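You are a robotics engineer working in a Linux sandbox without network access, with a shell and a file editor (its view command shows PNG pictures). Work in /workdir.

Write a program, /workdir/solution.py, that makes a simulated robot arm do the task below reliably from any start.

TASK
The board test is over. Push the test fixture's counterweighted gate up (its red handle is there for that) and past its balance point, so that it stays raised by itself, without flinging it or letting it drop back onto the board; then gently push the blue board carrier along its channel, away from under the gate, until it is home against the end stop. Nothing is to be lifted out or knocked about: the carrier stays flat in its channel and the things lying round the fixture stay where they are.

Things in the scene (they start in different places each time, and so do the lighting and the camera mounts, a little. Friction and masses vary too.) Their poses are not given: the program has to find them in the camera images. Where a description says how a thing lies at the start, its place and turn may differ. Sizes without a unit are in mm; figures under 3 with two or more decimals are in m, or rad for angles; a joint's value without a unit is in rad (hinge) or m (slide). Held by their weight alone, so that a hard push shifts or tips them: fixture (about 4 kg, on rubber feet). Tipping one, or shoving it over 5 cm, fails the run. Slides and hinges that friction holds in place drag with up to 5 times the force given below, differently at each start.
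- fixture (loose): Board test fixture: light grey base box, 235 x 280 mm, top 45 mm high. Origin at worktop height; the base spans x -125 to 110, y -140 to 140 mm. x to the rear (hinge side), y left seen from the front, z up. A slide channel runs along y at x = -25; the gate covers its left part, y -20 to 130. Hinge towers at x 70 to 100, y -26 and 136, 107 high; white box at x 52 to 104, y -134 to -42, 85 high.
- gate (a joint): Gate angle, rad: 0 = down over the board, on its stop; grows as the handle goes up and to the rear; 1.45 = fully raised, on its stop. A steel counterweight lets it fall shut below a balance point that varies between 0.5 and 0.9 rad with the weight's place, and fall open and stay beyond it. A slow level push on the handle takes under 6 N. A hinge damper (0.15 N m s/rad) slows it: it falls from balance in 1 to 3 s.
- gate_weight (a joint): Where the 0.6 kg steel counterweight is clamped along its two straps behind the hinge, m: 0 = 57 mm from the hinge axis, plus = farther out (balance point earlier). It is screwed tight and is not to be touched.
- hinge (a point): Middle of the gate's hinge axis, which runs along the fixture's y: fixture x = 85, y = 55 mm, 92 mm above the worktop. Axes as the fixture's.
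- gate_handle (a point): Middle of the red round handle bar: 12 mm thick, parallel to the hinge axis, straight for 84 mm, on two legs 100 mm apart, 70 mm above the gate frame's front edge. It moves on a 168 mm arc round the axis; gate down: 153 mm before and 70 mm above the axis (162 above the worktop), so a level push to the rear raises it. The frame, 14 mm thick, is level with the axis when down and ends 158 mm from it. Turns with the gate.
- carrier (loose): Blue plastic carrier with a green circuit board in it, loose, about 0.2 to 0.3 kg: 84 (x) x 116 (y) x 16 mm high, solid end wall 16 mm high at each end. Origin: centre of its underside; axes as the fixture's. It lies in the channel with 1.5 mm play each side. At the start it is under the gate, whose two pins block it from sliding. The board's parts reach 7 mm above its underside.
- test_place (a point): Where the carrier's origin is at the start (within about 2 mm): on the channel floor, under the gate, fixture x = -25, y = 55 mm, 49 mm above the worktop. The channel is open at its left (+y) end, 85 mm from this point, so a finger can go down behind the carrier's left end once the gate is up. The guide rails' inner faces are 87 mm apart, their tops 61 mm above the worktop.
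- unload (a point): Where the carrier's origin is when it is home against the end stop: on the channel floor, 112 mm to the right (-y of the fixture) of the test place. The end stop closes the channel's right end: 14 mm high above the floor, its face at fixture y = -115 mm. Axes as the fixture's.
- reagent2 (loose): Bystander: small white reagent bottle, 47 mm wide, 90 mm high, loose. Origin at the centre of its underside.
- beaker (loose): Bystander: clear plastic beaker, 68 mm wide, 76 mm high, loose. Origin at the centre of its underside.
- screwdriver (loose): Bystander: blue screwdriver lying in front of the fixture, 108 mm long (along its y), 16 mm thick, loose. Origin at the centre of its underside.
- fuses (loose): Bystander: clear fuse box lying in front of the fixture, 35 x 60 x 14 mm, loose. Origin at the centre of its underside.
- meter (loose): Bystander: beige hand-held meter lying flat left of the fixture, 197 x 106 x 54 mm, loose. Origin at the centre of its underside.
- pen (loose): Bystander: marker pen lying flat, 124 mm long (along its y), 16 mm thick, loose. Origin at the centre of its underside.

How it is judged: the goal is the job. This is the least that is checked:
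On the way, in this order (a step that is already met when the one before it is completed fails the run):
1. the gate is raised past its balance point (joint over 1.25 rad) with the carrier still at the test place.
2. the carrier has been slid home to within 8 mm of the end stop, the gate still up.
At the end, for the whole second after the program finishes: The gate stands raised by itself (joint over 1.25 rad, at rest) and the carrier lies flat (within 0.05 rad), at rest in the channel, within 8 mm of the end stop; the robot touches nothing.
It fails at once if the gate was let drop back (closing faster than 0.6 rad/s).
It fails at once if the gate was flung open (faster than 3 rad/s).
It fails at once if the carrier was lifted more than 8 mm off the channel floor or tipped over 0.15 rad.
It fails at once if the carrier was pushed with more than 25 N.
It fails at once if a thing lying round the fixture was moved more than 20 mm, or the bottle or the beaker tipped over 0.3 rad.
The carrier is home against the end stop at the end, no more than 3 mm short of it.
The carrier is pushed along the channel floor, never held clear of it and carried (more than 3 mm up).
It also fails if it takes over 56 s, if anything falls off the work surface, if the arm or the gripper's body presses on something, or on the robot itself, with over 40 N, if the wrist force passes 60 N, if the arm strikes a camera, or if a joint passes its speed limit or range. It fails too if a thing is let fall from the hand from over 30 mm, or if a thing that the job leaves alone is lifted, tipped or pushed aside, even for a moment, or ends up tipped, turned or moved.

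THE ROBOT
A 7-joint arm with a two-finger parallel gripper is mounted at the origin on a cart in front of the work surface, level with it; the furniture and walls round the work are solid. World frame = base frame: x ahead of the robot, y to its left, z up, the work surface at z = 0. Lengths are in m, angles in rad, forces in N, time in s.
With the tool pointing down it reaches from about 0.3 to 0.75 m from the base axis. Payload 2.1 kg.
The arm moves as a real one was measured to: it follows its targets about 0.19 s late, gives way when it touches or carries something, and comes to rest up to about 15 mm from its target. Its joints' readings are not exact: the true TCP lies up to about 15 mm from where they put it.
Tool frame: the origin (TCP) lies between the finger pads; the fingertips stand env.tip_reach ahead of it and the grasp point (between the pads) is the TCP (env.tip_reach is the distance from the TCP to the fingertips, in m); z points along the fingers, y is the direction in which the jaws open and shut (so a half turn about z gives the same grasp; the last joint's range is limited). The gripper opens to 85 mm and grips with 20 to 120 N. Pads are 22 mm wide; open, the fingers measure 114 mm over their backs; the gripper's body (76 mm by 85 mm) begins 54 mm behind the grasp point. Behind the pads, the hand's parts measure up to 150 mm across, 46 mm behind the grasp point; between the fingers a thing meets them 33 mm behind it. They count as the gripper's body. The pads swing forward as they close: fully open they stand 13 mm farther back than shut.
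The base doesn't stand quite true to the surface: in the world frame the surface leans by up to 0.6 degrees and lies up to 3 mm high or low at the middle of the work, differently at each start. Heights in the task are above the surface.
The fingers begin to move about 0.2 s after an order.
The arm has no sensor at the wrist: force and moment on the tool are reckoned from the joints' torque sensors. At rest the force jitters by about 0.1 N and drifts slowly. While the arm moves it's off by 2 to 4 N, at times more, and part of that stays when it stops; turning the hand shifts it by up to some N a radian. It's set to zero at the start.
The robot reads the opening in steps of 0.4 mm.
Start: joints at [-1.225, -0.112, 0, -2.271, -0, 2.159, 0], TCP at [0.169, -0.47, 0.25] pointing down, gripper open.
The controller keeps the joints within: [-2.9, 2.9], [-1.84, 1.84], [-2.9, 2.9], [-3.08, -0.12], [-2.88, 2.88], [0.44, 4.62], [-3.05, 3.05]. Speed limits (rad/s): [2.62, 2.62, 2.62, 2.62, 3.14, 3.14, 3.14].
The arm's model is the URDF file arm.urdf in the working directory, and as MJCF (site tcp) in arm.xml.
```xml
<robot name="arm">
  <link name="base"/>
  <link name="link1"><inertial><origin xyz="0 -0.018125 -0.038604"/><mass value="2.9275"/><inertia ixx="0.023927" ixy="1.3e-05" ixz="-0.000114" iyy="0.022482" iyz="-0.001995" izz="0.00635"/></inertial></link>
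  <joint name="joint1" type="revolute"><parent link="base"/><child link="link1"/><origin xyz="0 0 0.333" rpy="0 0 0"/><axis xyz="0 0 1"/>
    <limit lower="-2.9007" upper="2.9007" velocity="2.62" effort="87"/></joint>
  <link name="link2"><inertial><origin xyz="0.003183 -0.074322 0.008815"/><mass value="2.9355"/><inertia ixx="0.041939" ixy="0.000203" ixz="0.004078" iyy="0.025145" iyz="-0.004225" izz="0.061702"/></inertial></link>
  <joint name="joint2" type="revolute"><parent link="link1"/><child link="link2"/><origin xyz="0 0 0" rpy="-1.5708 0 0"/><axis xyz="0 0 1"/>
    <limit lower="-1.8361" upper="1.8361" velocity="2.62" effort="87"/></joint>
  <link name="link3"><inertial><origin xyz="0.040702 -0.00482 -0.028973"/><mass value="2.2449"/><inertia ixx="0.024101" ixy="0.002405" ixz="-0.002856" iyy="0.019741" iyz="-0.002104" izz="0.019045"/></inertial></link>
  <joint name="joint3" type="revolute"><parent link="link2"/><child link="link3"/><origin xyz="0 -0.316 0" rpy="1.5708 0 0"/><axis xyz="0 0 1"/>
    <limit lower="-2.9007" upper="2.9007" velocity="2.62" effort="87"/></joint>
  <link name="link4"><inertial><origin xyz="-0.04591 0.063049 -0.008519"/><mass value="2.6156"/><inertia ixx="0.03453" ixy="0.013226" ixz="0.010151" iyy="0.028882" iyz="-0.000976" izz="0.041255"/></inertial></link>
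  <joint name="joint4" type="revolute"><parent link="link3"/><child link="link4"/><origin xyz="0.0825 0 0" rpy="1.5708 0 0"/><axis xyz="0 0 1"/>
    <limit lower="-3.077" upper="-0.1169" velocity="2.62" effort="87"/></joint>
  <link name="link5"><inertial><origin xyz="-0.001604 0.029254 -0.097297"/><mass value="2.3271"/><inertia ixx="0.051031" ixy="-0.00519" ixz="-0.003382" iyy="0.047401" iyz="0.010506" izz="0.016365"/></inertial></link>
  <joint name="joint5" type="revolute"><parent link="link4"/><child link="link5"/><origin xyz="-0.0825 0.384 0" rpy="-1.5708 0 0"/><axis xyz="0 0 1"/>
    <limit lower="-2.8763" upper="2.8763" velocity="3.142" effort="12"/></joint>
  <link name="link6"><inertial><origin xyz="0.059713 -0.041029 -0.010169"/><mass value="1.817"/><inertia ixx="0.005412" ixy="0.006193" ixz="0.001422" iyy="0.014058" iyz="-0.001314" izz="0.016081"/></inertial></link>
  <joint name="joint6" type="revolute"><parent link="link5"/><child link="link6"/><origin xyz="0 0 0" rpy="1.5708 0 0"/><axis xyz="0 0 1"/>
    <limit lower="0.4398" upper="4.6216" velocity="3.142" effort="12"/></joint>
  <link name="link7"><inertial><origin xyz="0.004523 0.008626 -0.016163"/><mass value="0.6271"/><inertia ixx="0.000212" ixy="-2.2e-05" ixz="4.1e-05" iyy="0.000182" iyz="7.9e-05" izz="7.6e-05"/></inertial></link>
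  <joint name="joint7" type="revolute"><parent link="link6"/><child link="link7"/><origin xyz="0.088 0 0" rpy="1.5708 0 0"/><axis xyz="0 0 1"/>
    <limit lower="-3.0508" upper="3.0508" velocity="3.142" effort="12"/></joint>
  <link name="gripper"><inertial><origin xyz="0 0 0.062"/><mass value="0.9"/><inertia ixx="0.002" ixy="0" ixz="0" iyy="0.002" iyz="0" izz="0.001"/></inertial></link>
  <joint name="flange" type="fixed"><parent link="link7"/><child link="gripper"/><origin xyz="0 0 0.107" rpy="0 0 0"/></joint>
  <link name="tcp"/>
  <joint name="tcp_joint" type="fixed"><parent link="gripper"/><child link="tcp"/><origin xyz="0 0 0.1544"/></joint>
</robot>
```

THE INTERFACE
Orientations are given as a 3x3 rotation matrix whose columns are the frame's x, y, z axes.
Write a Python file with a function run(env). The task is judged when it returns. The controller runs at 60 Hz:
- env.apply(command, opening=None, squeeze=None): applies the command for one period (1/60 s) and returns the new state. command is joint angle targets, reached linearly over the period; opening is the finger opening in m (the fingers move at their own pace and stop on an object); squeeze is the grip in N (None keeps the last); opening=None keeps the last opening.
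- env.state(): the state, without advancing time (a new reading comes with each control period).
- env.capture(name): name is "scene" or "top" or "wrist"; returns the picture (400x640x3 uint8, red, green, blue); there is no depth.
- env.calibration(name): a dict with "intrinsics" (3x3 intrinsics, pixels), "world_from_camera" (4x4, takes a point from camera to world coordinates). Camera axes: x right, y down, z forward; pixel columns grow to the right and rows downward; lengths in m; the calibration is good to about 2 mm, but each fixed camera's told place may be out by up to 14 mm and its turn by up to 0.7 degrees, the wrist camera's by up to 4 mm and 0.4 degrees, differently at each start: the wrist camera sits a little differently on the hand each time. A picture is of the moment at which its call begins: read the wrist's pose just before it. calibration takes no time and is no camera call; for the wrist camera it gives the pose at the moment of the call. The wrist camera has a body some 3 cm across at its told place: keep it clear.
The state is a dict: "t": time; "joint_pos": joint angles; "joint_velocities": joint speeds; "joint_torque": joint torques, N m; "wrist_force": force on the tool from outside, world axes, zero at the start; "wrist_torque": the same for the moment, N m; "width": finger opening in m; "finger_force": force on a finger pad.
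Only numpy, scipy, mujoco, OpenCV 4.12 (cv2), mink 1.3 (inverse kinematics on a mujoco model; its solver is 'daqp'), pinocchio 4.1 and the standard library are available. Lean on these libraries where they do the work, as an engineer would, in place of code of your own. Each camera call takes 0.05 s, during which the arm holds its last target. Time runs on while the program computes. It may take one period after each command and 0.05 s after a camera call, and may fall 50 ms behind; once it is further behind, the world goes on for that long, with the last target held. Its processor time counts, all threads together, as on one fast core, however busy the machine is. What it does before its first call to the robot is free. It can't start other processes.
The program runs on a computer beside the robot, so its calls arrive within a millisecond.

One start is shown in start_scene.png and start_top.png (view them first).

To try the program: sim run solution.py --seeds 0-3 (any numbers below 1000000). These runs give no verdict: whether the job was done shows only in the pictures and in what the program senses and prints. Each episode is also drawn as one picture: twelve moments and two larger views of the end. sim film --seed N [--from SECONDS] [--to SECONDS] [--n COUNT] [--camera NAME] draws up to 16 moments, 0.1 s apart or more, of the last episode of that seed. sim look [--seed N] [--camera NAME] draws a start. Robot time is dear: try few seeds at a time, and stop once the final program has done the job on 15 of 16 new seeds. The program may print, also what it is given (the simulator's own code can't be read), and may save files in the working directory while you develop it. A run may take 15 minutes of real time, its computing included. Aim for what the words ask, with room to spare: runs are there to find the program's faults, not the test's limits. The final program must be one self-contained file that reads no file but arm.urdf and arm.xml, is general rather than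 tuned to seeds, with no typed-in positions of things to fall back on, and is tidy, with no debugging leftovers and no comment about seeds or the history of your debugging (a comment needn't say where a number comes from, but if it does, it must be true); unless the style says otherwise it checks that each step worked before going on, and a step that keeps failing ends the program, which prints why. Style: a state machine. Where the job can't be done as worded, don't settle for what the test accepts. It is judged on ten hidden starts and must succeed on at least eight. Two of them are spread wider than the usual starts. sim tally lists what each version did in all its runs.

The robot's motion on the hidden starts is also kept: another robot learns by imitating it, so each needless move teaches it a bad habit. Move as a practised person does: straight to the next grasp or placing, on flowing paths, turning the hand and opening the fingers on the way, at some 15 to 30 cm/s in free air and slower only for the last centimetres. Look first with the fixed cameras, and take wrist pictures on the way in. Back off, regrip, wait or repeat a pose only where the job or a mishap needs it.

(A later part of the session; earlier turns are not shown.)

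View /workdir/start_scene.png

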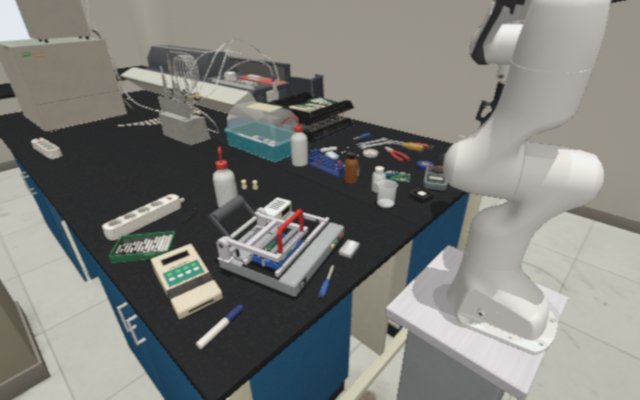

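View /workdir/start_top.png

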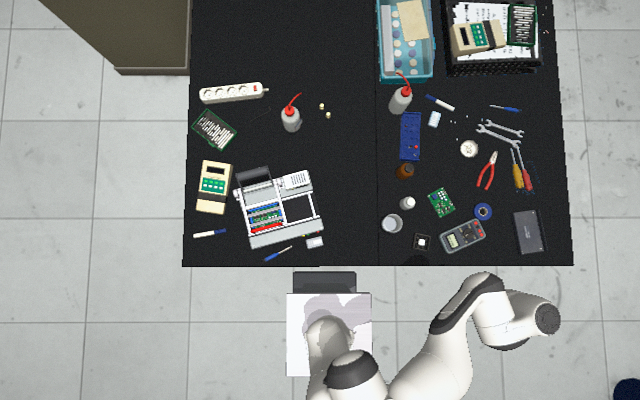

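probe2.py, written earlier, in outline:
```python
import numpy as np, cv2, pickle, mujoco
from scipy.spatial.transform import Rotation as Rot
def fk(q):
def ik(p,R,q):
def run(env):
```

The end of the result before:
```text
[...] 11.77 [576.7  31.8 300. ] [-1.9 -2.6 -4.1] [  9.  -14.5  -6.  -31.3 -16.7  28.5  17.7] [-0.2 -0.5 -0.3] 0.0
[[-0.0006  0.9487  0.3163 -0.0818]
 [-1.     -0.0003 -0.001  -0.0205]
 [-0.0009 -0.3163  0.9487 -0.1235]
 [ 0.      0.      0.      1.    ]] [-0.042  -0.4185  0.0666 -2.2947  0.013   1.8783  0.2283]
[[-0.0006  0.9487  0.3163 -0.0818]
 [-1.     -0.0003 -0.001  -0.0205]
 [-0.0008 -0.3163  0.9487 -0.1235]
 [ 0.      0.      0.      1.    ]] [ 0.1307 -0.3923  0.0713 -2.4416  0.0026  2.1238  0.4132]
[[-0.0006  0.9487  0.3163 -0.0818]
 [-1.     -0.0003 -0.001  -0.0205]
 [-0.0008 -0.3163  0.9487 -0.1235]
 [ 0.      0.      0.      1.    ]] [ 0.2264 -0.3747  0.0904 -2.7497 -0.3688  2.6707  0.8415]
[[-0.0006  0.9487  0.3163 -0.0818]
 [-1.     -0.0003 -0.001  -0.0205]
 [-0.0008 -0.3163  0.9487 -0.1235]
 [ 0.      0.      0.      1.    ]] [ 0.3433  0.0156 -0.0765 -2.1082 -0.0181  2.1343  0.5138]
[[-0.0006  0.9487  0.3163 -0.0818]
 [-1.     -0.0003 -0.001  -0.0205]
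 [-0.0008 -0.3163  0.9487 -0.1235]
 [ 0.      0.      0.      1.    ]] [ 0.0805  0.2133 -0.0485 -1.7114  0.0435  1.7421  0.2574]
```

```bash
cd /workdir; cat > an2.py <<'E'
import pickle,numpy as np
from scipy.signal import savgol_filter as sg
from probe2 import *
np.set_printoptions(precision=4,suppress=True,linewidth=200)
o,yaw,log,pics=pickle.load(open('data/p2.pkl','rb'))
C=np.array([l[0] for l in log]);Q=np.array([l[1]['joint_pos'] for l in log])
V=sg(Q,7,3,deriv=1,delta=1/60,axis=0);A=sg(Q,9,3,deriv=2,delta=1/60,axis=0)
for j in range(7):
  for dl in (0,2,4):
    i=np.arange(5,len(C)); i=i[abs(V[i,j])>.02]
    X=np.c_[V[i,j],A[i,j],np.sign(V[i,j]),np.ones(len(i))]; y=C[i-dl,j]-Q[i,j]
    b=np.linalg.lstsq(X,y,rcond=None)[0]; print(j,dl,b,(X@b-y).std().round(4))
E
python an2.py
```

```text
0 0 [0.1717 0.0164 0.0142 0.0012] 0.0042
0 2 [0.1402 0.0111 0.0141 0.0011] 0.0044
0 4 [0.1081 0.0066 0.0139 0.0012] 0.0046
1 0 [ 0.2729  0.0308  0.0096 -0.0066] 0.0116
1 2 [ 0.2514  0.0237  0.008  -0.0066] 0.0104
1 4 [ 0.2272  0.017   0.0068 -0.0067] 0.0096
2 0 [ 0.1984  0.015   0.0049 -0.0102] 0.0097
2 2 [ 0.1709  0.01    0.0048 -0.0099] 0.0097
2 4 [ 0.1407  0.0055  0.0048 -0.0097] 0.0097
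3 0 [0.2021 0.0193 0.0257 0.0144] 0.0048
3 2 [0.1789 0.0129 0.0231 0.0132] 0.0047
3 4 [0.1524 0.0072 0.0214 0.0123] 0.0051
4 0 [ 0.1718  0.0125  0.0233 -0.0016] 0.0029
4 2 [ 0.1445  0.0075  0.0222 -0.0012] 0.002
4 4 [ 0.1145  0.0032  0.0216 -0.001 ] 0.0016
5 0 [ 0.1917  0.013   0.0186 -0.003 ] 0.0083
5 2 [ 0.1644  0.0077  0.0172 -0.0032] 0.0076
5 4 [ 0.1342  0.0031  0.0164 -0.0034] 0.0073
6 0 [ 0.1938  0.0151  0.0171 -0.003 ] 0.0092
6 2 [ 0.1691  0.01    0.0154 -0.003 ] 0.0083
6 4 [ 0.1414  0.0056  0.0143 -0.003 ] 0.0077
```

```bash
cd /workdir; cat > meas.py <<'E'
# bundle-adjust hand-picked points in the five wrist views to measure the fixture
import pickle,numpy as np,cv2
from scipy.optimize import least_squares
from scipy.spatial.transform import Rotation as Rot
np.set_printoptions(precision=1,suppress=True,linewidth=200)
o,yaw,log,pics=pickle.load(open('data/p2.pkl','rb'))
K=pics[0][1]['intrinsics'];print(K)
obs={ # 2x image coords
'screwL':{0:(989,256),1:(857,253),2:(851,177),3:(686,75),4:(917,37)},
'screwR':{0:(450,239),1:(230,239),4:(290,34)},
'fr1':{0:(488,333),1:(277,349),2:(83,309),4:(327,132)},
'fr2':{0:(717,341),1:(543,355),2:(427,317),3:(309,204)},
'fr3':{0:(946,348),1:(807,361),2:(776,324),3:(627,205)},
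'rr1':{0:(494,515),1:(306,549),2:(182,518),3:(54,457),4:(335,366)},
'frail_in_L':{0:(997,356),1:(866,369),2:(856,334),3:(699,216)},
'frail_in_R':{0:(438,337),1:(219,353),2:(12,314),4:(268,141)},
'frail_out_L':{0:(998,342),1:(866,353),2:(857,315),3:(699,194)},
'rrail_out_R':{0:(447,518),1:(253,554),2:(122,520),4:(277,375)},
'rrail_in_R':{0:(447,506),1:(252,541),2:(119,509),4:(278,357)},
'plate_L':{1:(869,331),2:(864,277),3:(712,177)},
'stop_out_rear':{0:(468,505),1:(275,540),2:(141,509),4:(303,355)},
'stop_in_rear':{0:(483,505),1:(292,540),2:(160,509),4:(321,355)},
'box_FR':{0:(441,586),1:(246,632),2:(128,612),4:(259,446)},
'box_RR':{0:(446,675),2:(170,689),4:(263,571)},
'gate_FL':{0:(1005,373),1:(862,393),2:(840,397),3:(672,214),4:(939,117)},
'gate_FR':{0:(685,358),1:(489,385),2:(345,386),3:(214,213),4:(548,115)},
'gate_inL':{0:(957,552),1:(818,594),3:(643,487),4:(902,366)},
'gate_inL2':{0:(955,574),1:(816,617),3:(643,517),4:(901,395)},
'gate_inR2':{0:(697,566),3:(297,512),4:(576,391)},
'bar1':{3:(637,290),4:(898,186)},'bar1b':{3:(637,324),4:(898,216)},'bar2':{3:(638,395),4:(897,285)},'bar2b':{3:(638,429),4:(896,313)},
}
names=list(obs); Tc=[p[1]['world_from_camera'] for p in pics]
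F=Rot.from_euler('z',yaw).as_matrix()
def unpack(x): return x[:30].reshape(5,6),x[30:].reshape(-1,3)
def res(x):
    D,P=unpack(x); r=[]
    for n,p in zip(names,P):
        for v,uv in obs[n].items():
            w=o+F@(Rot.from_rotvec(D[v,3:]).apply(p)+D[v,:3]); c=Tc[v][:3,:3].T@(w-Tc[v][:3,3])
            r+=list((K@c/c[2])[:2]-(np.array(uv)-.5)/2)
    r+=list(((D-D.mean(0))/[.001,.001,.001,.002,.002,.002]*.3).ravel())
    g=dict(zip(names,P*1e3))
    r+=[3*e for e in (g['frail_in_L'][0]+68.5,g['frail_in_R'][0]+68.5,g['rrail_in_R'][0]-18.5,g['frail_in_L'][2]-61,g['frail_in_R'][2]-61,g['rrail_in_R'][2]-61,g['screwL'][1]+g['screwR'][1],g['stop_in_rear'][1]+115)]
    return np.array(r)
s=least_squares(res,np.r_[np.zeros(30),np.tile([0,0,.06],len(names))],x_scale=.01,loss='soft_l1')
D,P=unpack(s.x); print(D*1e3, s.fun.std())
for n,p in zip(names,P): print(n,p*1e3)
E
python meas.py
python -c "
import pickle,cv2,numpy as np
L=[]
for k in range(12):
    im=pickle.load(open(f'data/s{k}.pkl','rb'))['wrist'][0]; L.append(cv2.resize(np.hstack([im[270:330,105:175],im[270:330,390:460]]),None,fx=3,fy=3,interpolation=cv2.INTER_CUBIC))
cv2.imwrite('w.png',np.vstack([np.hstack(L[i:i+3]) for i in (0,3,6,9)])[:,:,::-1])"
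```

View /workdir/w.png

```text
[[443.4   0.  333.6]
 [  0.  443.4 202.6]
 [  0.    0.    1. ]]
[[  6.  -13.4   9.   12.  -40.6 -15.9]
 [  4.7  -8.9  10.   11.8 -42.3 -13.4]
 [  1.3  -2.    9.2  15.8 -37.4  -8.5]
 [  5.   -7.6   8.3  11.1 -42.3 -13.1]
 [  6.1 -13.4   7.2  10.8 -42.8 -18.4]] 0.4170949779989297
screwL [-114.4  129.3   46.4]
screwR [-114.5 -129.3   48.3]
fr1 [ -72.  -109.2   62.6]
fr2 [-72.1   0.1  62.9]
fr3 [-71.9 109.5  61.7]
rr1 [  22.4 -109.1   61.2]
frail_in_L [-68.5 134.6  61. ]
frail_in_R [ -68.6 -134.2   61. ]
frail_out_L [-75.6 134.1  61. ]
rrail_out_R [  26.3 -134.3   59.4]
rrail_in_R [  18.6 -132.7   61. ]
plate_L [-80.4 138.4  45.2]
stop_out_rear [  17.7 -122.4   61.6]
stop_in_rear [  17.5 -115.    61.4]
box_FR [  53.4 -131.7   81.4]
box_RR [ 103.9 -131.8   81.5]
gate_FL [-71.1 125.3  97.9]
gate_FR [-71.4 -14.7  98.6]
gate_inL [ 18.  115.9  96. ]
gate_inL2 [ 28.7 115.9  96.9]
gate_inR2 [30.  -4.7 92.4]
bar1 [-47.5 113.9  90.5]
bar1b [-36.6 113.9  91.5]
bar2 [-12.  114.3  89.8]
bar2b [ -1.3 114.1  92.5]
```

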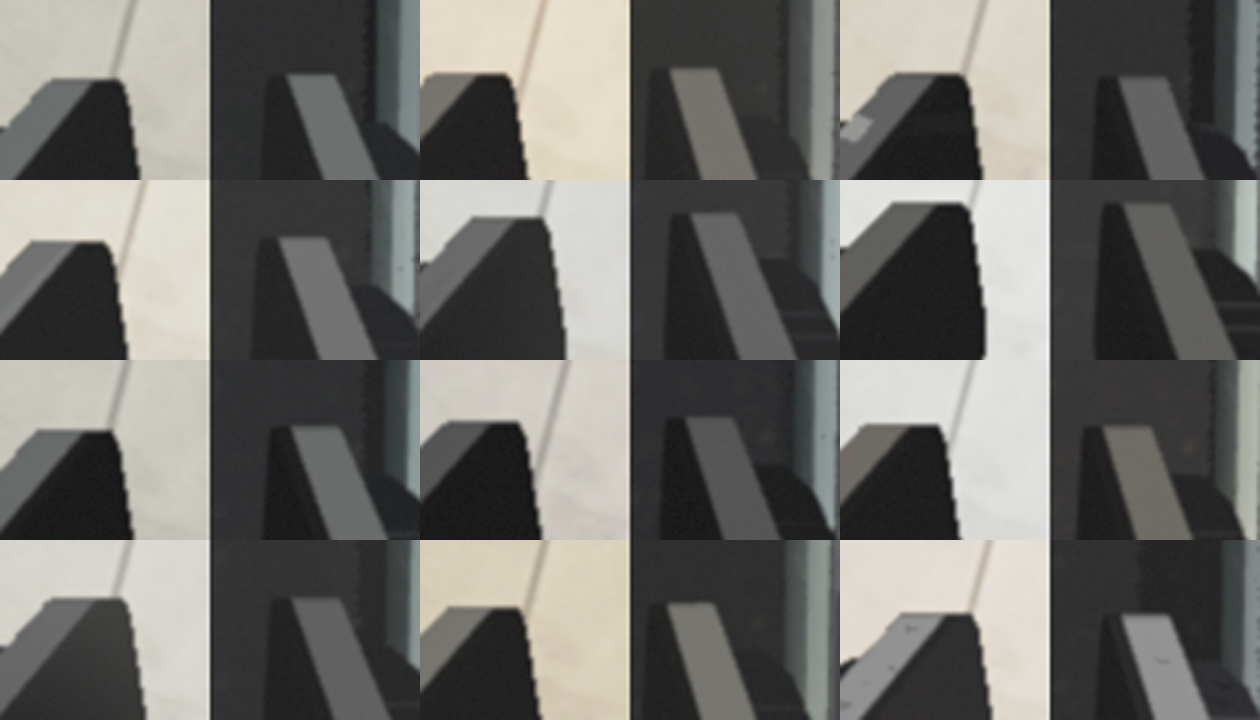

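```bash
cd /workdir; cat > vis.py <<'E'
import cv2
import mujoco
import numpy as np
from scipy.spatial.transform import Rotation

cv2.setNumThreads(1)

# ---------------------------------------------------------------- the fixture (its own frame, m)
HINGE = np.array([0.085, 0.055, 0.092])
HANDLE_RADIUS = 0.168
HANDLE_PHASE = np.arctan2(70, 153)      # elevation of the handle over the axis with the gate down
HANDLE_HALF = 0.006
CHANNEL_X, FLOOR_Z = -0.025, 0.049
TEST_Y, HOME_Y = 0.055, -0.057          # the carrier's origin at the start and at the end stop
CARRIER_HALF = 0.058

DARK, GREY, WHITE, RED, BLUE, MIXED = range(6)
# Boxes: body, colour, then the x, y and z ranges in mm, gate down and carrier at the test place.
BOXES = [
    ("base", DARK, -400, 400, -400, 400, -10, 0),            # worktop
    ("base", GREY, -125, 110, -140, 140, 4, 45),
    ("base", DARK, -80, 30, -140, 140, 45, 49),              # channel floor
    ("base", WHITE, -76.5, -68.5, -135, 135, 49, 61),        # guide rails
    ("base", WHITE, 18.5, 26.5, -135, 135, 49, 61),
    ("base", WHITE, -68.5, 18.5, -123, -115, 49, 63),        # end stop
    ("base", WHITE, 52, 104, -134, -42, 45, 85),             # white box
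    ("base", MIXED, 60, 104, -34, -19, 45, 107),             # hinge towers
    ("base", MIXED, 60, 104, 129, 144, 45, 107),
    ("gate", WHITE, -73, 85, -15, -5, 85, 99),               # frame
    ("gate", WHITE, -73, 85, 115, 125, 85, 99),
    ("gate", WHITE, -73, -61, -5, 115, 85, 99),
    ("gate", WHITE, 18, 30, -5, 115, 85, 97),
    ("gate", MIXED, -48, -36, -5, 115, 84, 91),              # probe bars
    ("gate", MIXED, -13, -1, -5, 115, 84, 91),
    ("gate", MIXED, 90, 160, -2, 112, 85, 165),              # counterweight
    ("carrier", BLUE, -67, 17, -3, 3, 49, 65),               # end walls
    ("carrier", BLUE, -67, 17, 107, 113, 49, 65),
    ("carrier", MIXED, -67, 17, 3, 107, 49, 60),
]
# The handle's round bars, end to end in mm.
BARS = [((-68, 13, 162), (-68, 97, 162)), ((-68, 5, 104), (-68, 5, 152)), ((-68, 105, 104), (-68, 105, 152))]


def pose(rotation=np.eye(3), position=(0, 0, 0)):
    matrix = np.eye(4)
    matrix[:3, :3], matrix[:3, 3] = rotation, position
    return matrix


def turn(axis, angle):
    return Rotation.from_euler(axis, angle).as_matrix()


def transform(matrix, points):
    return points @ matrix[:3, :3].T + matrix[:3, 3]


def shifted(frame, step):
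    """The frame moved by a small translation and rotation given in its own axes."""
    return frame @ pose(Rotation.from_rotvec(step[3:6]).as_matrix(), step[:3])


class Picture:
    """A camera picture with its calibration, split into brightness, redness and blueness."""

    def __init__(self, rgb, calibration, wrist):
        self.intrinsics = np.asarray(calibration["intrinsics"])
        self.world_from_camera = np.asarray(calibration["world_from_camera"])
        self.wrist = wrist
        r, g, b = cv2.split(cv2.GaussianBlur(rgb.astype(np.float32), (0, 0), 0.7))
        self.layers = [cv2.min(r, cv2.min(g, b)), cv2.max(r - cv2.max(g, b), 0), cv2.max(b - cv2.max(r, g), 0)]

    def project(self, frame, points):
        seen = transform(np.linalg.inv(self.world_from_camera) @ frame, points) @ self.intrinsics.T
        return seen[:, :2] / np.maximum(seen[:, 2:], 1e-3)

    def rays(self, pixels):
        """World directions through the pixels."""
        return np.c_[pixels, np.ones(len(pixels))] @ (self.world_from_camera[:3, :3] @ np.linalg.inv(self.intrinsics)).T

    def in_view(self, pixels, margin=4):
        u, v = pixels.T
        height, width = self.layers[0].shape
        inside = (u > margin) & (u < width - margin) & (v > margin) & (v < height - margin)
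        if self.wrist:      # leave out the shut fingers and the hand
            inside &= (v < 325) & ~((v > 258) & (u > 205) & (u < 345))
        return inside

    def sample(self, layer, pixels):
        """Values at an (n, m, 2) array of pixels, row i taken from layer[i]."""
        pixels = pixels.astype(np.float32)
        values = [cv2.remap(image, pixels, None, cv2.INTER_LINEAR, borderMode=cv2.BORDER_REPLICATE)
                  for image in self.layers]
        return np.choose(layer[:, None], values)


class FixtureModel:
    """Predicts the high-contrast outlines of the fixture in a picture and fits the model to them."""

    def __init__(self):
        geoms = {"base": "", "gate": "", "carrier": ""}
        colours, edges = [], []         # an edge: part, start, end, radius
        for body, colour, *spans in BOXES:
            spans = np.reshape(spans, (3, 2)) / 1000
            centre, half = spans.mean(1), np.diff(spans).ravel() / 2
            geoms[body] += '<geom name="%d" type="box" pos="%f %f %f" size="%f %f %f"/>' % (len(colours), *centre, *half)
            if colour not in (DARK, MIXED):
                for along in np.eye(3):
                    for signs in ((1, 1), (1, -1), (-1, 1), (-1, -1)):
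                        middle = centre + half * np.insert(signs, along.argmax(), 0)
                        edges.append((len(colours), middle - half * along, middle + half * along, 0))
            colours.append(colour)
        for ends in np.array(BARS) / 1000:
            geoms["gate"] += '<geom name="%d" type="capsule" fromto="%f %f %f %f %f %f" size="%f"/>' % (
                len(colours), *ends.ravel(), HANDLE_HALF)
            edges += [(len(colours), *ends, side * HANDLE_HALF) for side in (1, -1)]
            colours.append(RED)
        self.model = mujoco.MjModel.from_xml_string(
            '<mujoco><worldbody>{base}<body><joint axis="0 1 0" pos="{0} {1} {2}"/>{gate}</body>'
            '<body><joint type="slide" axis="0 1 0"/>{carrier}</body></worldbody></mujoco>'.format(*HINGE, **geoms))
        self.data = mujoco.MjData(self.model)
        geom_of_part = np.array([self.model.geom(str(part)).id for part in range(len(colours))])
        self.colour = np.full(len(colours) + 1, DARK)       # the last entry stands for a miss
        self.colour[geom_of_part] = colours

        samples = []
        for part, start, end, radius in edges:
            length = np.linalg.norm(end - start)
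            count = int(length / 0.007)
            for share in (np.arange(1, count) / max(count, 1)):
                samples.append((geom_of_part[part], start + share * (end - start), (end - start) / length, radius))
        self.geom, self.point, self.tangent, self.radius = map(np.array, zip(*samples))
        self.body = self.model.geom_bodyid[self.geom]

    def cast(self, picture, frame, pixels):
        """The geom seen at each pixel."""
        rays = picture.rays(pixels) @ frame[:3, :3]
        hit, distance = np.zeros(len(rays), np.int32), np.zeros(len(rays))
        eye = transform(np.linalg.inv(frame), picture.world_from_camera[:3, 3])
        mujoco.mj_multiRay(self.model, self.data, eye, rays.ravel(), None, 1, -1, hit, distance, None, len(rays), 10.0)
        return hit

    def outline(self, picture, frame, gate, carrier):
        """Visible outline points, their outward normals in the picture, their layer and their body."""
        self.data.qpos[:] = gate, carrier - TEST_Y
        mujoco.mj_kinematics(self.model, self.data)
        axes = self.data.xmat[self.body].reshape(-1, 3, 3)
        point = np.einsum("nij,nj->ni", axes, self.point) + self.data.xpos[self.body]
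        tangent = np.einsum("nij,nj->ni", axes, self.tangent)
        across = np.cross(tangent, point - transform(np.linalg.inv(frame), picture.world_from_camera[:3, 3]))
        point += self.radius[:, None] * across / np.linalg.norm(across, axis=1, keepdims=True)

        pixel = picture.project(frame, point)
        normal = (picture.project(frame, point + 1e-3 * tangent) - pixel)[:, ::-1] * (1, -1)
        normal /= np.linalg.norm(normal, axis=1, keepdims=True) + 1e-9
        shown = picture.in_view(pixel)
        point, pixel, normal, geom = point[shown], pixel[shown], normal[shown], self.geom[shown]
        if not len(point):
            return point, normal, geom, geom
        offsets = np.array([-2.5, -0.2, 0.2, 2.5])[:, None, None]
        hit = self.cast(picture, frame, (pixel + offsets * normal).reshape(-1, 2)).reshape(4, -1)
        flip = hit[2] == geom
        hit[:, flip], normal[flip] = hit[::-1, flip], -normal[flip]
        own, beyond = self.colour[geom], self.colour[hit[2:]]
        coloured = (own == RED) | (own == BLUE)
        contrast = np.where(coloured, (beyond != own) & ((own == RED) | (beyond != MIXED)), (beyond == DARK) | (beyond == BLUE))
        keep = (hit[1] == geom) & contrast.all(0)
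        layer = (own == RED) + 2 * (own == BLUE)
        return point[keep], normal[keep], layer[keep], self.model.geom_bodyid[geom[keep]]
E
cat > fitpart.py <<'E'


def find_edges(picture, pixel, normal, layer, reach):
    """Offset along each normal to the strongest fall of its layer, and whether there is one."""
    steps = np.arange(-reach - 1, reach + 1.25, 0.5)
    profile = picture.sample(layer, pixel[:, None] + steps[:, None] * normal[:, None])
    fall = profile[:, :-2] - profile[:, 2:]
    # Bright parts count only against something dark, which sets most shadows' borders aside.
    beyond = profile[:, np.minimum(np.arange(fall.shape[1]) + 4, len(steps) - 1)]
    best = 1 + np.argmax((fall / (beyond + 30))[:, 1:-1], axis=1)
    rows = np.arange(len(best))
    for _ in range(2):
        best = np.clip(best + (fall[rows, best + 1] > fall[rows, best]), 1, fall.shape[1] - 2)
        best = np.clip(best - (fall[rows, best - 1] > fall[rows, best]), 1, fall.shape[1] - 2)
    before, peak, after = (fall[rows, best + k] for k in (-1, 0, 1))
    refine = np.clip(0.5 * (after - before) / np.maximum(2 * peak - before - after, 1e-3), -1, 1)
    return steps[best + 1] + 0.5 * refine, peak > 6


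def best_shift(picture, pixel, normal, layer, reach):
    """The shift in pixels that lays the outline best on the picture's edges."""
    slopes = [[cv2.copyMakeBorder(np.clip(cv2.Sobel(image, -1, *order) / 8, -15, 15), *[reach] * 4, cv2.BORDER_CONSTANT)
               for order in ((1, 0), (0, 1))] for image in picture.layers]
    size = 2 * reach + 1
    score = np.zeros((size, size), np.float32)
    for (u, v), (nu, nv), k in zip(pixel.round().astype(int), normal.astype(np.float32), layer):
        score -= nu * slopes[k][0][v:v + size, u:u + size] + nv * slopes[k][1][v:v + size, u:u + size]
    return np.array(cv2.minMaxLoc(cv2.GaussianBlur(score, (0, 0), 1.5))[3]) - reach


def fit_fixture(model, picture, frame, gate, carrier, search, spread):
    """Refine the fixture's frame. Returns it and the share of the outline that was found."""
    if search:
        point, normal, layer, _ = model.outline(picture, frame, gate, carrier)
        if len(point) < 30:
            return frame, 0.0
        middle = point.mean(0, keepdims=True)
        shift = best_shift(picture, picture.project(frame, point), normal, layer, search)
        ray = picture.rays(picture.project(frame, middle) + shift)[0]
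        eye, old = picture.world_from_camera[:3, 3], transform(frame, middle[0])
        frame = pose(position=eye + ray * (old[2] - eye[2]) / ray[2] - old) @ frame
    total = np.zeros(6)
    for reach in (7, 4, 2.5, 2):
        if reach in (7, 2.5):
            point, normal, layer, body = model.outline(picture, frame, gate, carrier)
            point, normal, layer = (a[body != CARRIER_BODY] for a in (point, normal, layer))
            if len(point) < 30:
                return frame, 0.0
        pixel = picture.project(frame, point)
        offset, found = find_edges(picture, pixel, normal, layer, reach)
        jacobian = np.stack([((picture.project(shifted(frame, 1e-5 * e), point) - pixel) * normal).sum(1) / 1e-5
                             for e in np.eye(6)], axis=1)
        step, prior = np.zeros(6), np.diag(1 / np.square(spread))
        for scale in (reach, reach / 2, reach / 4, reach / 4):
            weighted = jacobian.T * (found / (1 + ((offset - jacobian @ step) / scale) ** 2)) / 4
            step = np.linalg.solve(weighted @ jacobian + prior, weighted @ offset - prior @ total)
        frame, total = shifted(frame, step), total + step
    return frame, np.mean(found & (np.abs(offset - jacobian @ step) < 1.2))

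CARRIER_BODY = 2
E
cat fitpart.py >> vis.py
cat > t1.py <<'E'
from vis import *
import pickle,time
np.set_printoptions(precision=1,suppress=True,linewidth=200)
def draw(M,im,P,fr,gate=0,car=TEST_Y,z=2):
    out=cv2.resize(im[:,:,::-1],None,fx=z,fy=z,interpolation=cv2.INTER_CUBIC)
    pt,n,l,b=M.outline(P,fr,gate,car)
    if not len(pt): return out
    px=P.project(fr,pt); off,f=find_edges(P,px,n,l,3)
    for p,nn,o,ff in zip(px,n,off,f):
        a=(p+.5)*z-.5; cv2.circle(out,tuple(int(x) for x in a.round()),2,(0,255,0) if ff and abs(o)<1.2 else (255,0,255),-1)
        if ff: cv2.line(out,tuple(int(x) for x in a.round()),tuple(int(x) for x in (a+nn*o*z*6).round()),(0,255,255))
    return out
if __name__=='__main__':
    o,yaw,log,pics=pickle.load(open('data/p2.pkl','rb')); M=FixtureModel(); L=[]
    for im,c,s in pics:
        t=time.process_time();P=Picture(im,c,True)
        fr,q=fit_fixture(M,P,pose(turn('z',yaw),o),0,TEST_Y,45,[.03,.03,.03,.03,.03,.1]); print(time.process_time()-t,q,fr[:3,3]*1e3,Rotation.from_matrix(fr[:3,:3]).as_euler('xyz')*1e3)
        L.append(draw(M,im,P,fr))
    cv2.imwrite('w.png',np.vstack([np.hstack(L[1:3]),np.hstack(L[3:5])]))
E
OMP_NUM_THREADS=1 python t1.py
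```

View /workdir/w.png

```text
0.037779426000000005 0.6505376344086021 [533.3  27.2   3.4] [   4.   -34.2 -242.7]
0.029139797999999995 0.7947368421052632 [532.3  31.4   4.8] [   8.4  -26.4 -240.1]
0.02832899099999997 0.6972972972972973 [534.2  38.3   6.2] [  10.6  -61.  -235. ]
0.02739077100000009 0.78 [529.8  32.6   3.5] [ -14.5    2.3 -238.9]
0.026645011000000052 0.6746987951807228 [530.3  27.4  -0.5] [   4.4  -20.6 -245.3]
```

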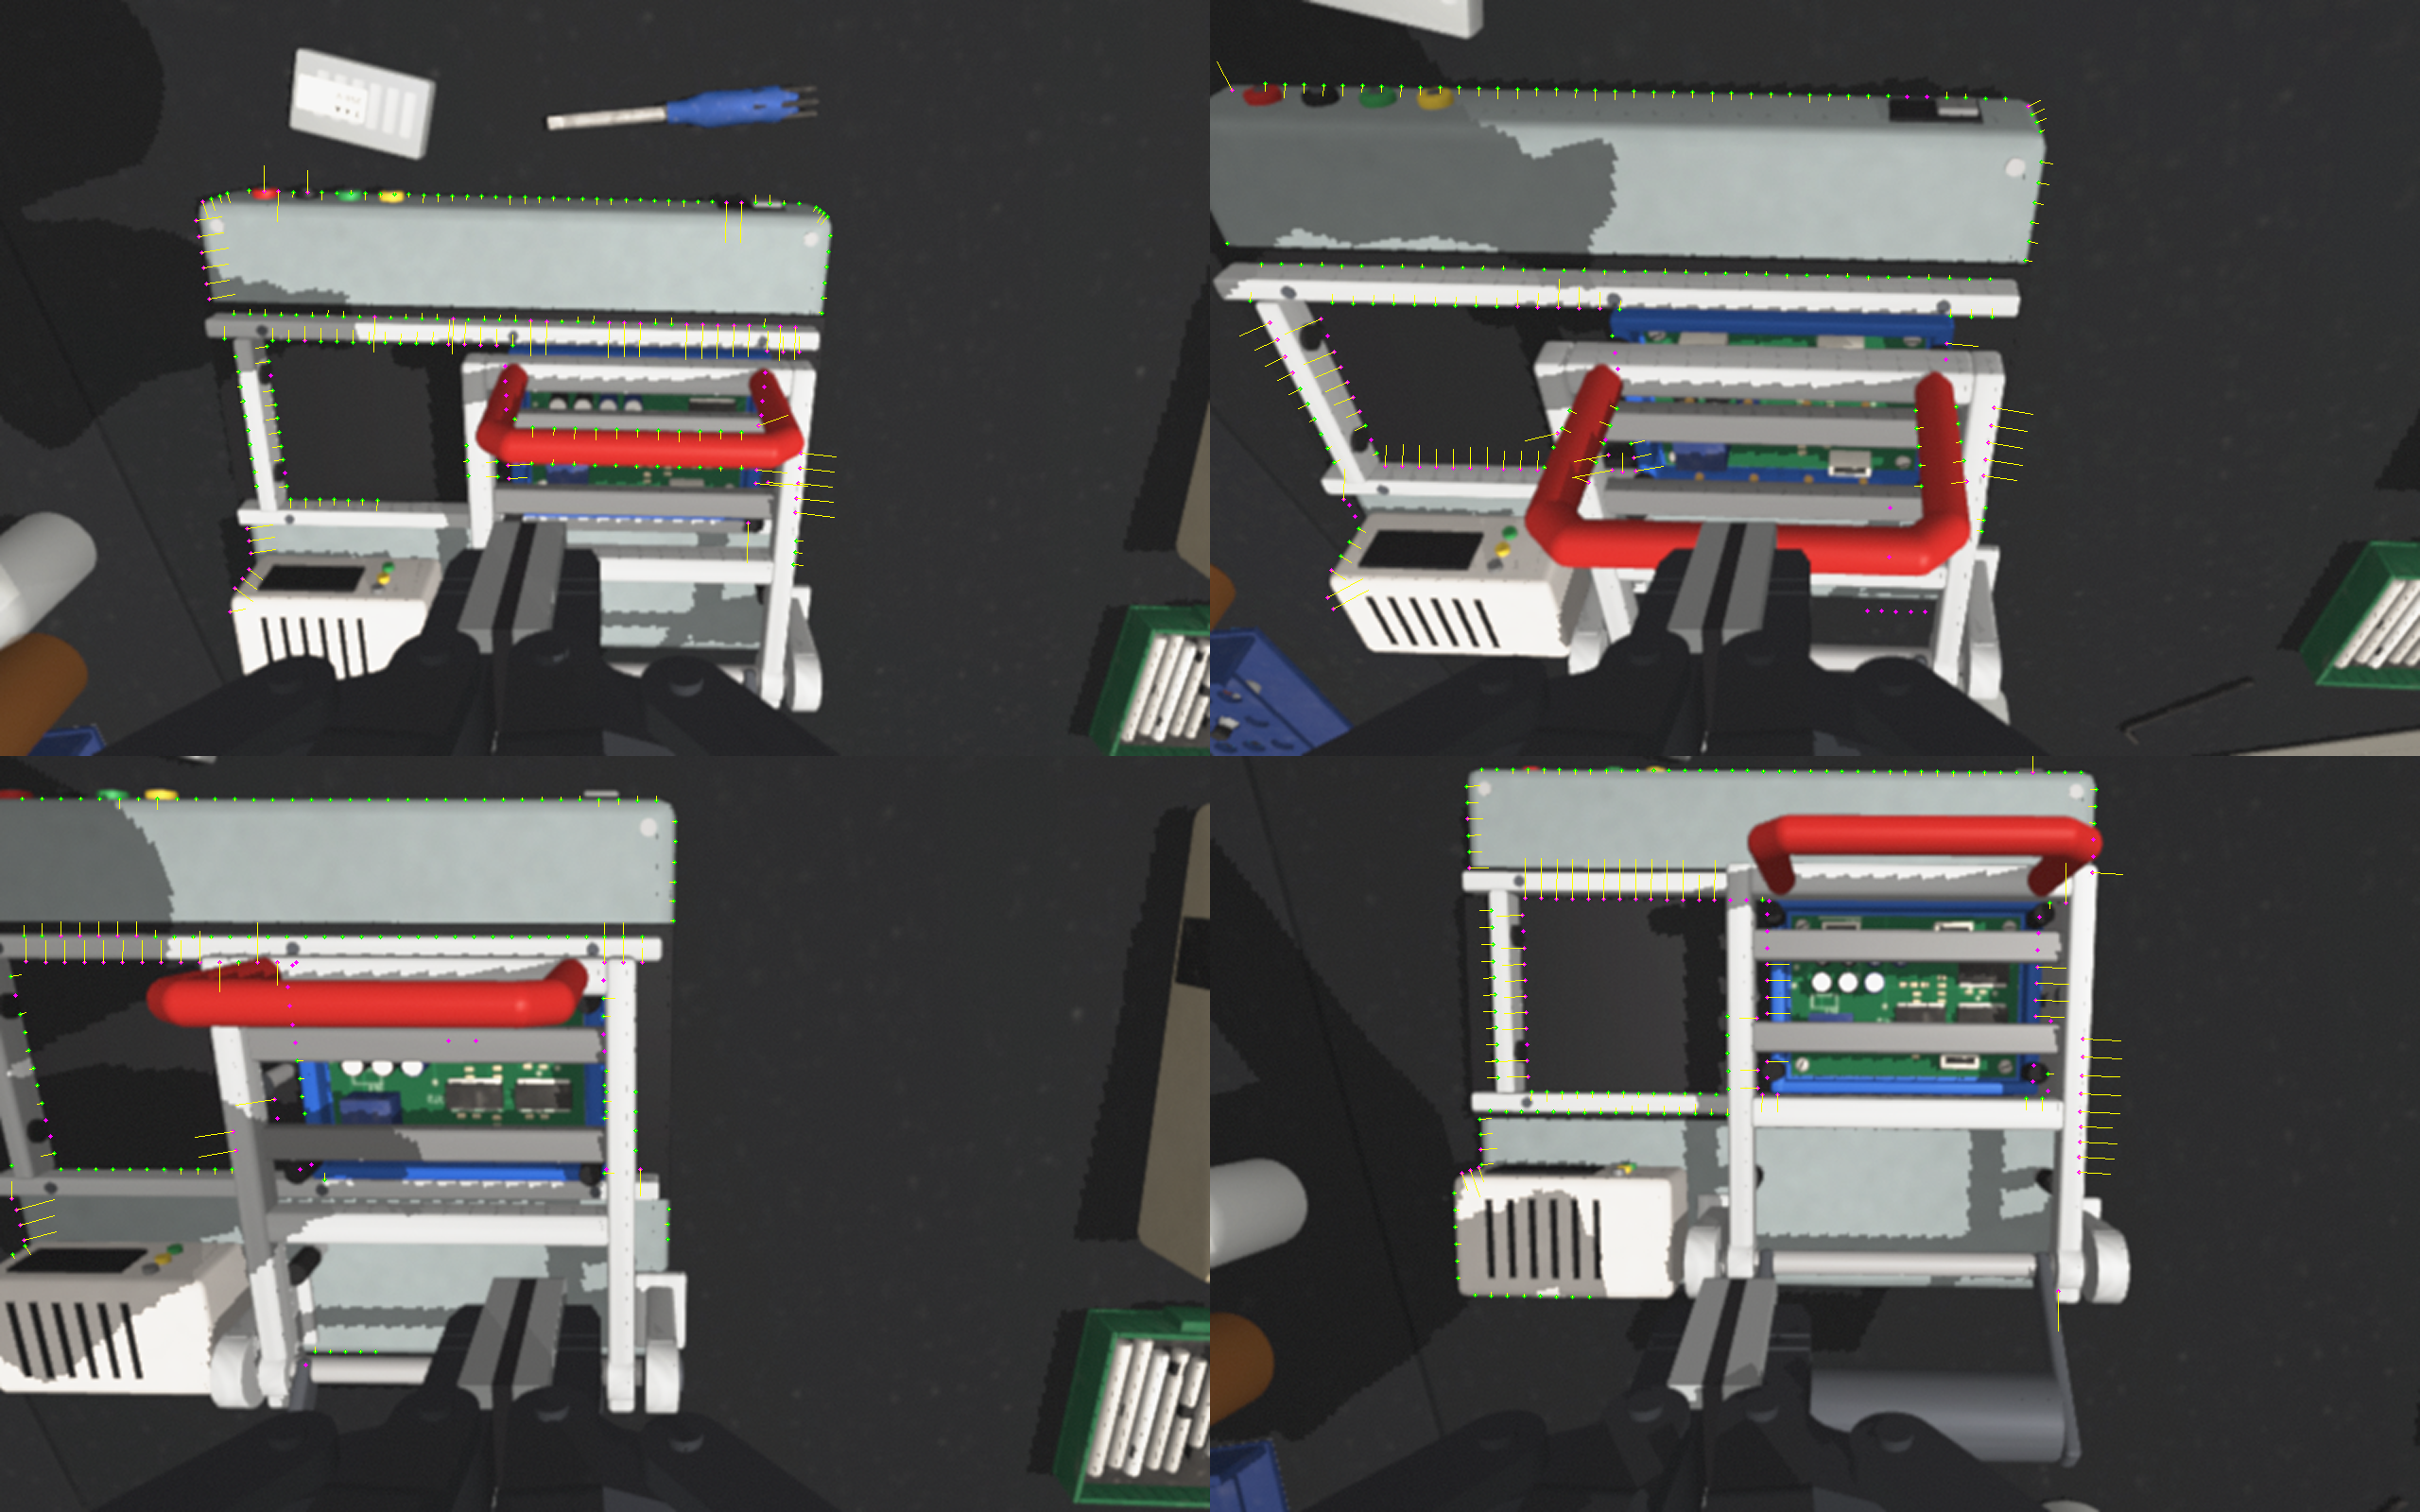

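```bash
cd /workdir; sed -i 's|        hit, distance = np.zeros|        rays /= np.linalg.norm(rays, axis=1, keepdims=True)\n&|' vis.py
cat > t2.py <<'E'
from t1 import *
o,yaw,log,pics=pickle.load(open('data/p2.pkl','rb')); M=FixtureModel()
for im,c,s in pics:
    P=Picture(im,c,True);fr,q=fit_fixture(M,P,pose(turn('z',yaw),o),0,TEST_Y,45,[.03,.03,.03,.03,.03,.1]);print(q,fr[:3,3]*1e3,Rotation.from_matrix(fr[:3,:3]).as_euler('xyz')*1e3)
    px=np.random.rand(3000,2)*[640,400]; h=M.cast(P,fr,px)
    rays=P.rays(px)@fr[:3,:3];eye=transform(np.linalg.inv(fr),P.world_from_camera[:3,3]);g=np.zeros(1,np.int32);h2=[]
    t=time.process_time()
    for r in rays: mujoco.mj_ray(M.model,M.data,eye,r,None,1,-1,g);h2.append(g[0])
    print((h!=h2).sum(),time.process_time()-t)
E
python t2.py
```

```text
0.6505376344086021 [533.3  27.2   3.4] [   4.   -34.2 -242.7]
47 0.005973146000000096
0.7947368421052632 [532.3  31.4   4.8] [   8.4  -26.4 -240.1]
44 0.006148630999999849
0.6972972972972973 [534.2  38.3   6.2] [  10.6  -61.  -235. ]
17 0.006119709000000029
0.78 [529.8  32.6   3.5] [ -14.5    2.3 -238.9]
142 0.006112734999999869
0.6746987951807228 [530.3  27.4  -0.5] [   4.4  -20.6 -245.3]
168 0.006044772000000087
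```

```bash
cd /workdir; python - <<'E'
s=open('vis.py').read()
a=s.index('        rays /= np.lin');b=s.index('        return hit')
s=s[:a]+'''        eye = transform(np.linalg.inv(frame), picture.world_from_camera[:3, 3])
        hit = np.zeros((len(rays), 1), np.int32)
        for ray, geom in zip(rays, hit):
            mujoco.mj_ray(self.model, self.data, eye, ray, None, 1, -1, geom)
        return hit.ravel()'''+s[b+len('        return hit'):]
open('vis.py','w').write(s)
E
cat > ba.py <<'E'
from t1 import *
import vis,sys
from scipy.optimize import least_squares
def bundle(views,usek):
    M=FixtureModel(); obs=[];keys={}
    for im,c,fr,gate,car in views:
        P=Picture(im,c,True)
        fr,q=fit_fixture(M,P,fr,gate,car,45,[.03,.03,.03,.03,.03,.1])
        pt,n,l,b=M.outline(P,fr,gate,car); px=P.project(fr,pt); off,f=find_edges(P,px,n,l,4)
        f&=(b==0)|((b==1)&(gate==0)); pt,n,l,px,off=pt[f],n[f],l[f],px[f],off[f]
        idx=-np.ones((len(pt),3),int)
        for i,p in enumerate(pt):
            if l[i]==1: continue
            j=np.argmin(np.linalg.norm(M.point-p,axis=1))
            for a in range(3):
                if abs(M.tangent[j,a])<.5: idx[i,a]=keys.setdefault((int(M.geom[j]),'xyz'[a],round(p[a]*1e3,1)),len(keys))
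        obs.append((P,fr,pt,n,px+off[:,None]*n,idx))
    N=len(obs)
    sig=np.array([.1 if k[2] in (-68.5,18.5,61,-115,49,63) else 1.5 for k in keys])
    def res(x):
        d=np.r_[x[6*N+3:],0]; r=[]
        for i,(P,fr,pt,n,m,idx) in enumerate(obs):
            u=P.project(shifted(fr,x[6*i:6*i+6]*1e-3),pt+d[idx]*1e-3); K=P.intrinsics; z=(u-K[:2,2])/K[0,0]
            u=K[:2,2]+K[0,0]*z*(1+usek*x[6*N]*1e-2*(z**2).sum(1,keepdims=True))
            r.append(((u-m)*n).sum(1)+x[6*N+1])
        return np.concatenate(r+[d[:-1]/sig*.5,x[6*N:6*N+3]*1e-3])
    s=least_squares(res,np.zeros(6*N+3+len(keys)),loss='soft_l1',f_scale=.3)
    print('cost',s.cost,np.median(abs(s.fun)),'k1,bias',(s.x[6*N:6*N+2]).round(3).tolist())
    for i,o in enumerate(obs):
        fr=shifted(o[1],s.x[6*i:6*i+6]*1e-3);print(fr[:3,3]*1e3,Rotation.from_matrix(fr[:3,:3]).as_euler('xyz')*1e3)
    cnt=np.bincount(np.concatenate([o[5][o[5]>=0] for o in obs]))
    print([(k[0],k[1],float(k[2]),round(float(k[2]+s.x[6*N+3+i]),1),int(cnt[i])) for k,i in sorted(keys.items()) if cnt[i]>6])
if __name__=='__main__':
    o,yaw,log,pics=pickle.load(open('data/p2.pkl','rb'))
    V=[(im,c,pose(turn('z',yaw),o),0,TEST_Y) for im,c,s in pics]
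    bundle(V,0);bundle(V,1)
E
python ba.py
```

```text
cost 105.98668806708783 0.20309294139388734 k1,bias [0.0, -0.577]
[532.   27.6   6.8] [  -1.1  -32.2 -242.6]
[530.6  32.7   7.2] [   7.2  -21.  -239.8]
[529.9  40.    7.3] [  15.4  -26.5 -231.2]
[530.4  33.8   6.3] [   5.3  -23.8 -238.9]
[530.3  27.8   3.5] [  -2.6  -29.7 -243.9]
[(1, 'x', -125.0, -124.6, 210), (1, 'x', 110.0, 108.6, 7), (1, 'y', -140.0, -138.8, 39), (1, 'y', 140.0, 139.6, 54), (1, 'z', 4.0, 10.1, 115), (1, 'z', 45.0, 43.6, 153), (3, 'x', -76.5, -76.1, 145), (3, 'x', -68.5, -68.7, 77), (3, 'z', 49.0, 48.8, 158), (3, 'z', 61.0, 61.0, 64), (4, 'x', 18.5, 18.5, 63), (4, 'x', 26.5, 26.7, 18), (4, 'z', 49.0, 49.0, 63), (4, 'z', 61.0, 61.0, 18), (5, 'y', -123.0, -123.1, 43), (5, 'y', -115.0, -115.1, 49), (5, 'z', 49.0, 49.0, 49), (5, 'z', 63.0, 63.0, 43), (6, 'x', 52.0, 52.6, 11), (6, 'x', 104.0, 103.4, 8), (6, 'y', -134.0, -133.0, 20), (6, 'z', 85.0, 84.3, 17), (9, 'y', -15.0, -16.0, 51), (9, 'y', -5.0, -5.7, 19), (9, 'z', 85.0, 87.1, 24), (9, 'z', 99.0, 98.8, 42), (10, 'y', 115.0, 115.6, 16), (10, 'y', 125.0, 126.0, 62), (10, 'z', 85.0, 87.6, 20), (10, 'z', 99.0, 100.0, 55), (11, 'z', 85.0, 86.6, 7)]
cost 105.92576798012684 0.20204691371439704 k1,bias [-0.228, -0.577]
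[532.   27.6   6.9] [  -0.9  -32.3 -242.5]
[530.6  32.6   7.2] [   6.8  -21.1 -240. ]
[529.8  40.    7.4] [  15.   -26.2 -231.6]
[530.3  33.7   6.5] [   4.6  -23.8 -239.3]
[530.2  27.8   3.6] [  -2.8  -29.5 -243.8]
[(1, 'x', -125.0, -124.6, 210), (1, 'x', 110.0, 108.6, 7), (1, 'y', -140.0, -138.8, 39), (1, 'y', 140.0, 139.7, 54), (1, 'z', 4.0, 10.1, 115), (1, 'z', 45.0, 43.6, 153), (3, 'x', -76.5, -76.1, 145), (3, 'x', -68.5, -68.7, 77), (3, 'z', 49.0, 48.8, 158), (3, 'z', 61.0, 61.0, 64), (4, 'x', 18.5, 18.5, 63), (4, 'x', 26.5, 26.7, 18), (4, 'z', 49.0, 49.0, 63), (4, 'z', 61.0, 61.0, 18), (5, 'y', -123.0, -123.1, 43), (5, 'y', -115.0, -115.1, 49), (5, 'z', 49.0, 49.0, 49), (5, 'z', 63.0, 63.0, 43), (6, 'x', 52.0, 52.6, 11), (6, 'x', 104.0, 103.4, 8), (6, 'y', -134.0, -133.0, 20), (6, 'z', 85.0, 84.3, 17), (9, 'y', -15.0, -16.0, 51), (9, 'y', -5.0, -5.7, 19), (9, 'z', 85.0, 87.0, 24), (9, 'z', 99.0, 98.7, 42), (10, 'y', 115.0, 115.6, 16), (10, 'y', 125.0, 126.0, 62), (10, 'z', 85.0, 87.5, 20), (10, 'z', 99.0, 100.0, 55), (11, 'z', 85.0, 86.6, 7)]
```

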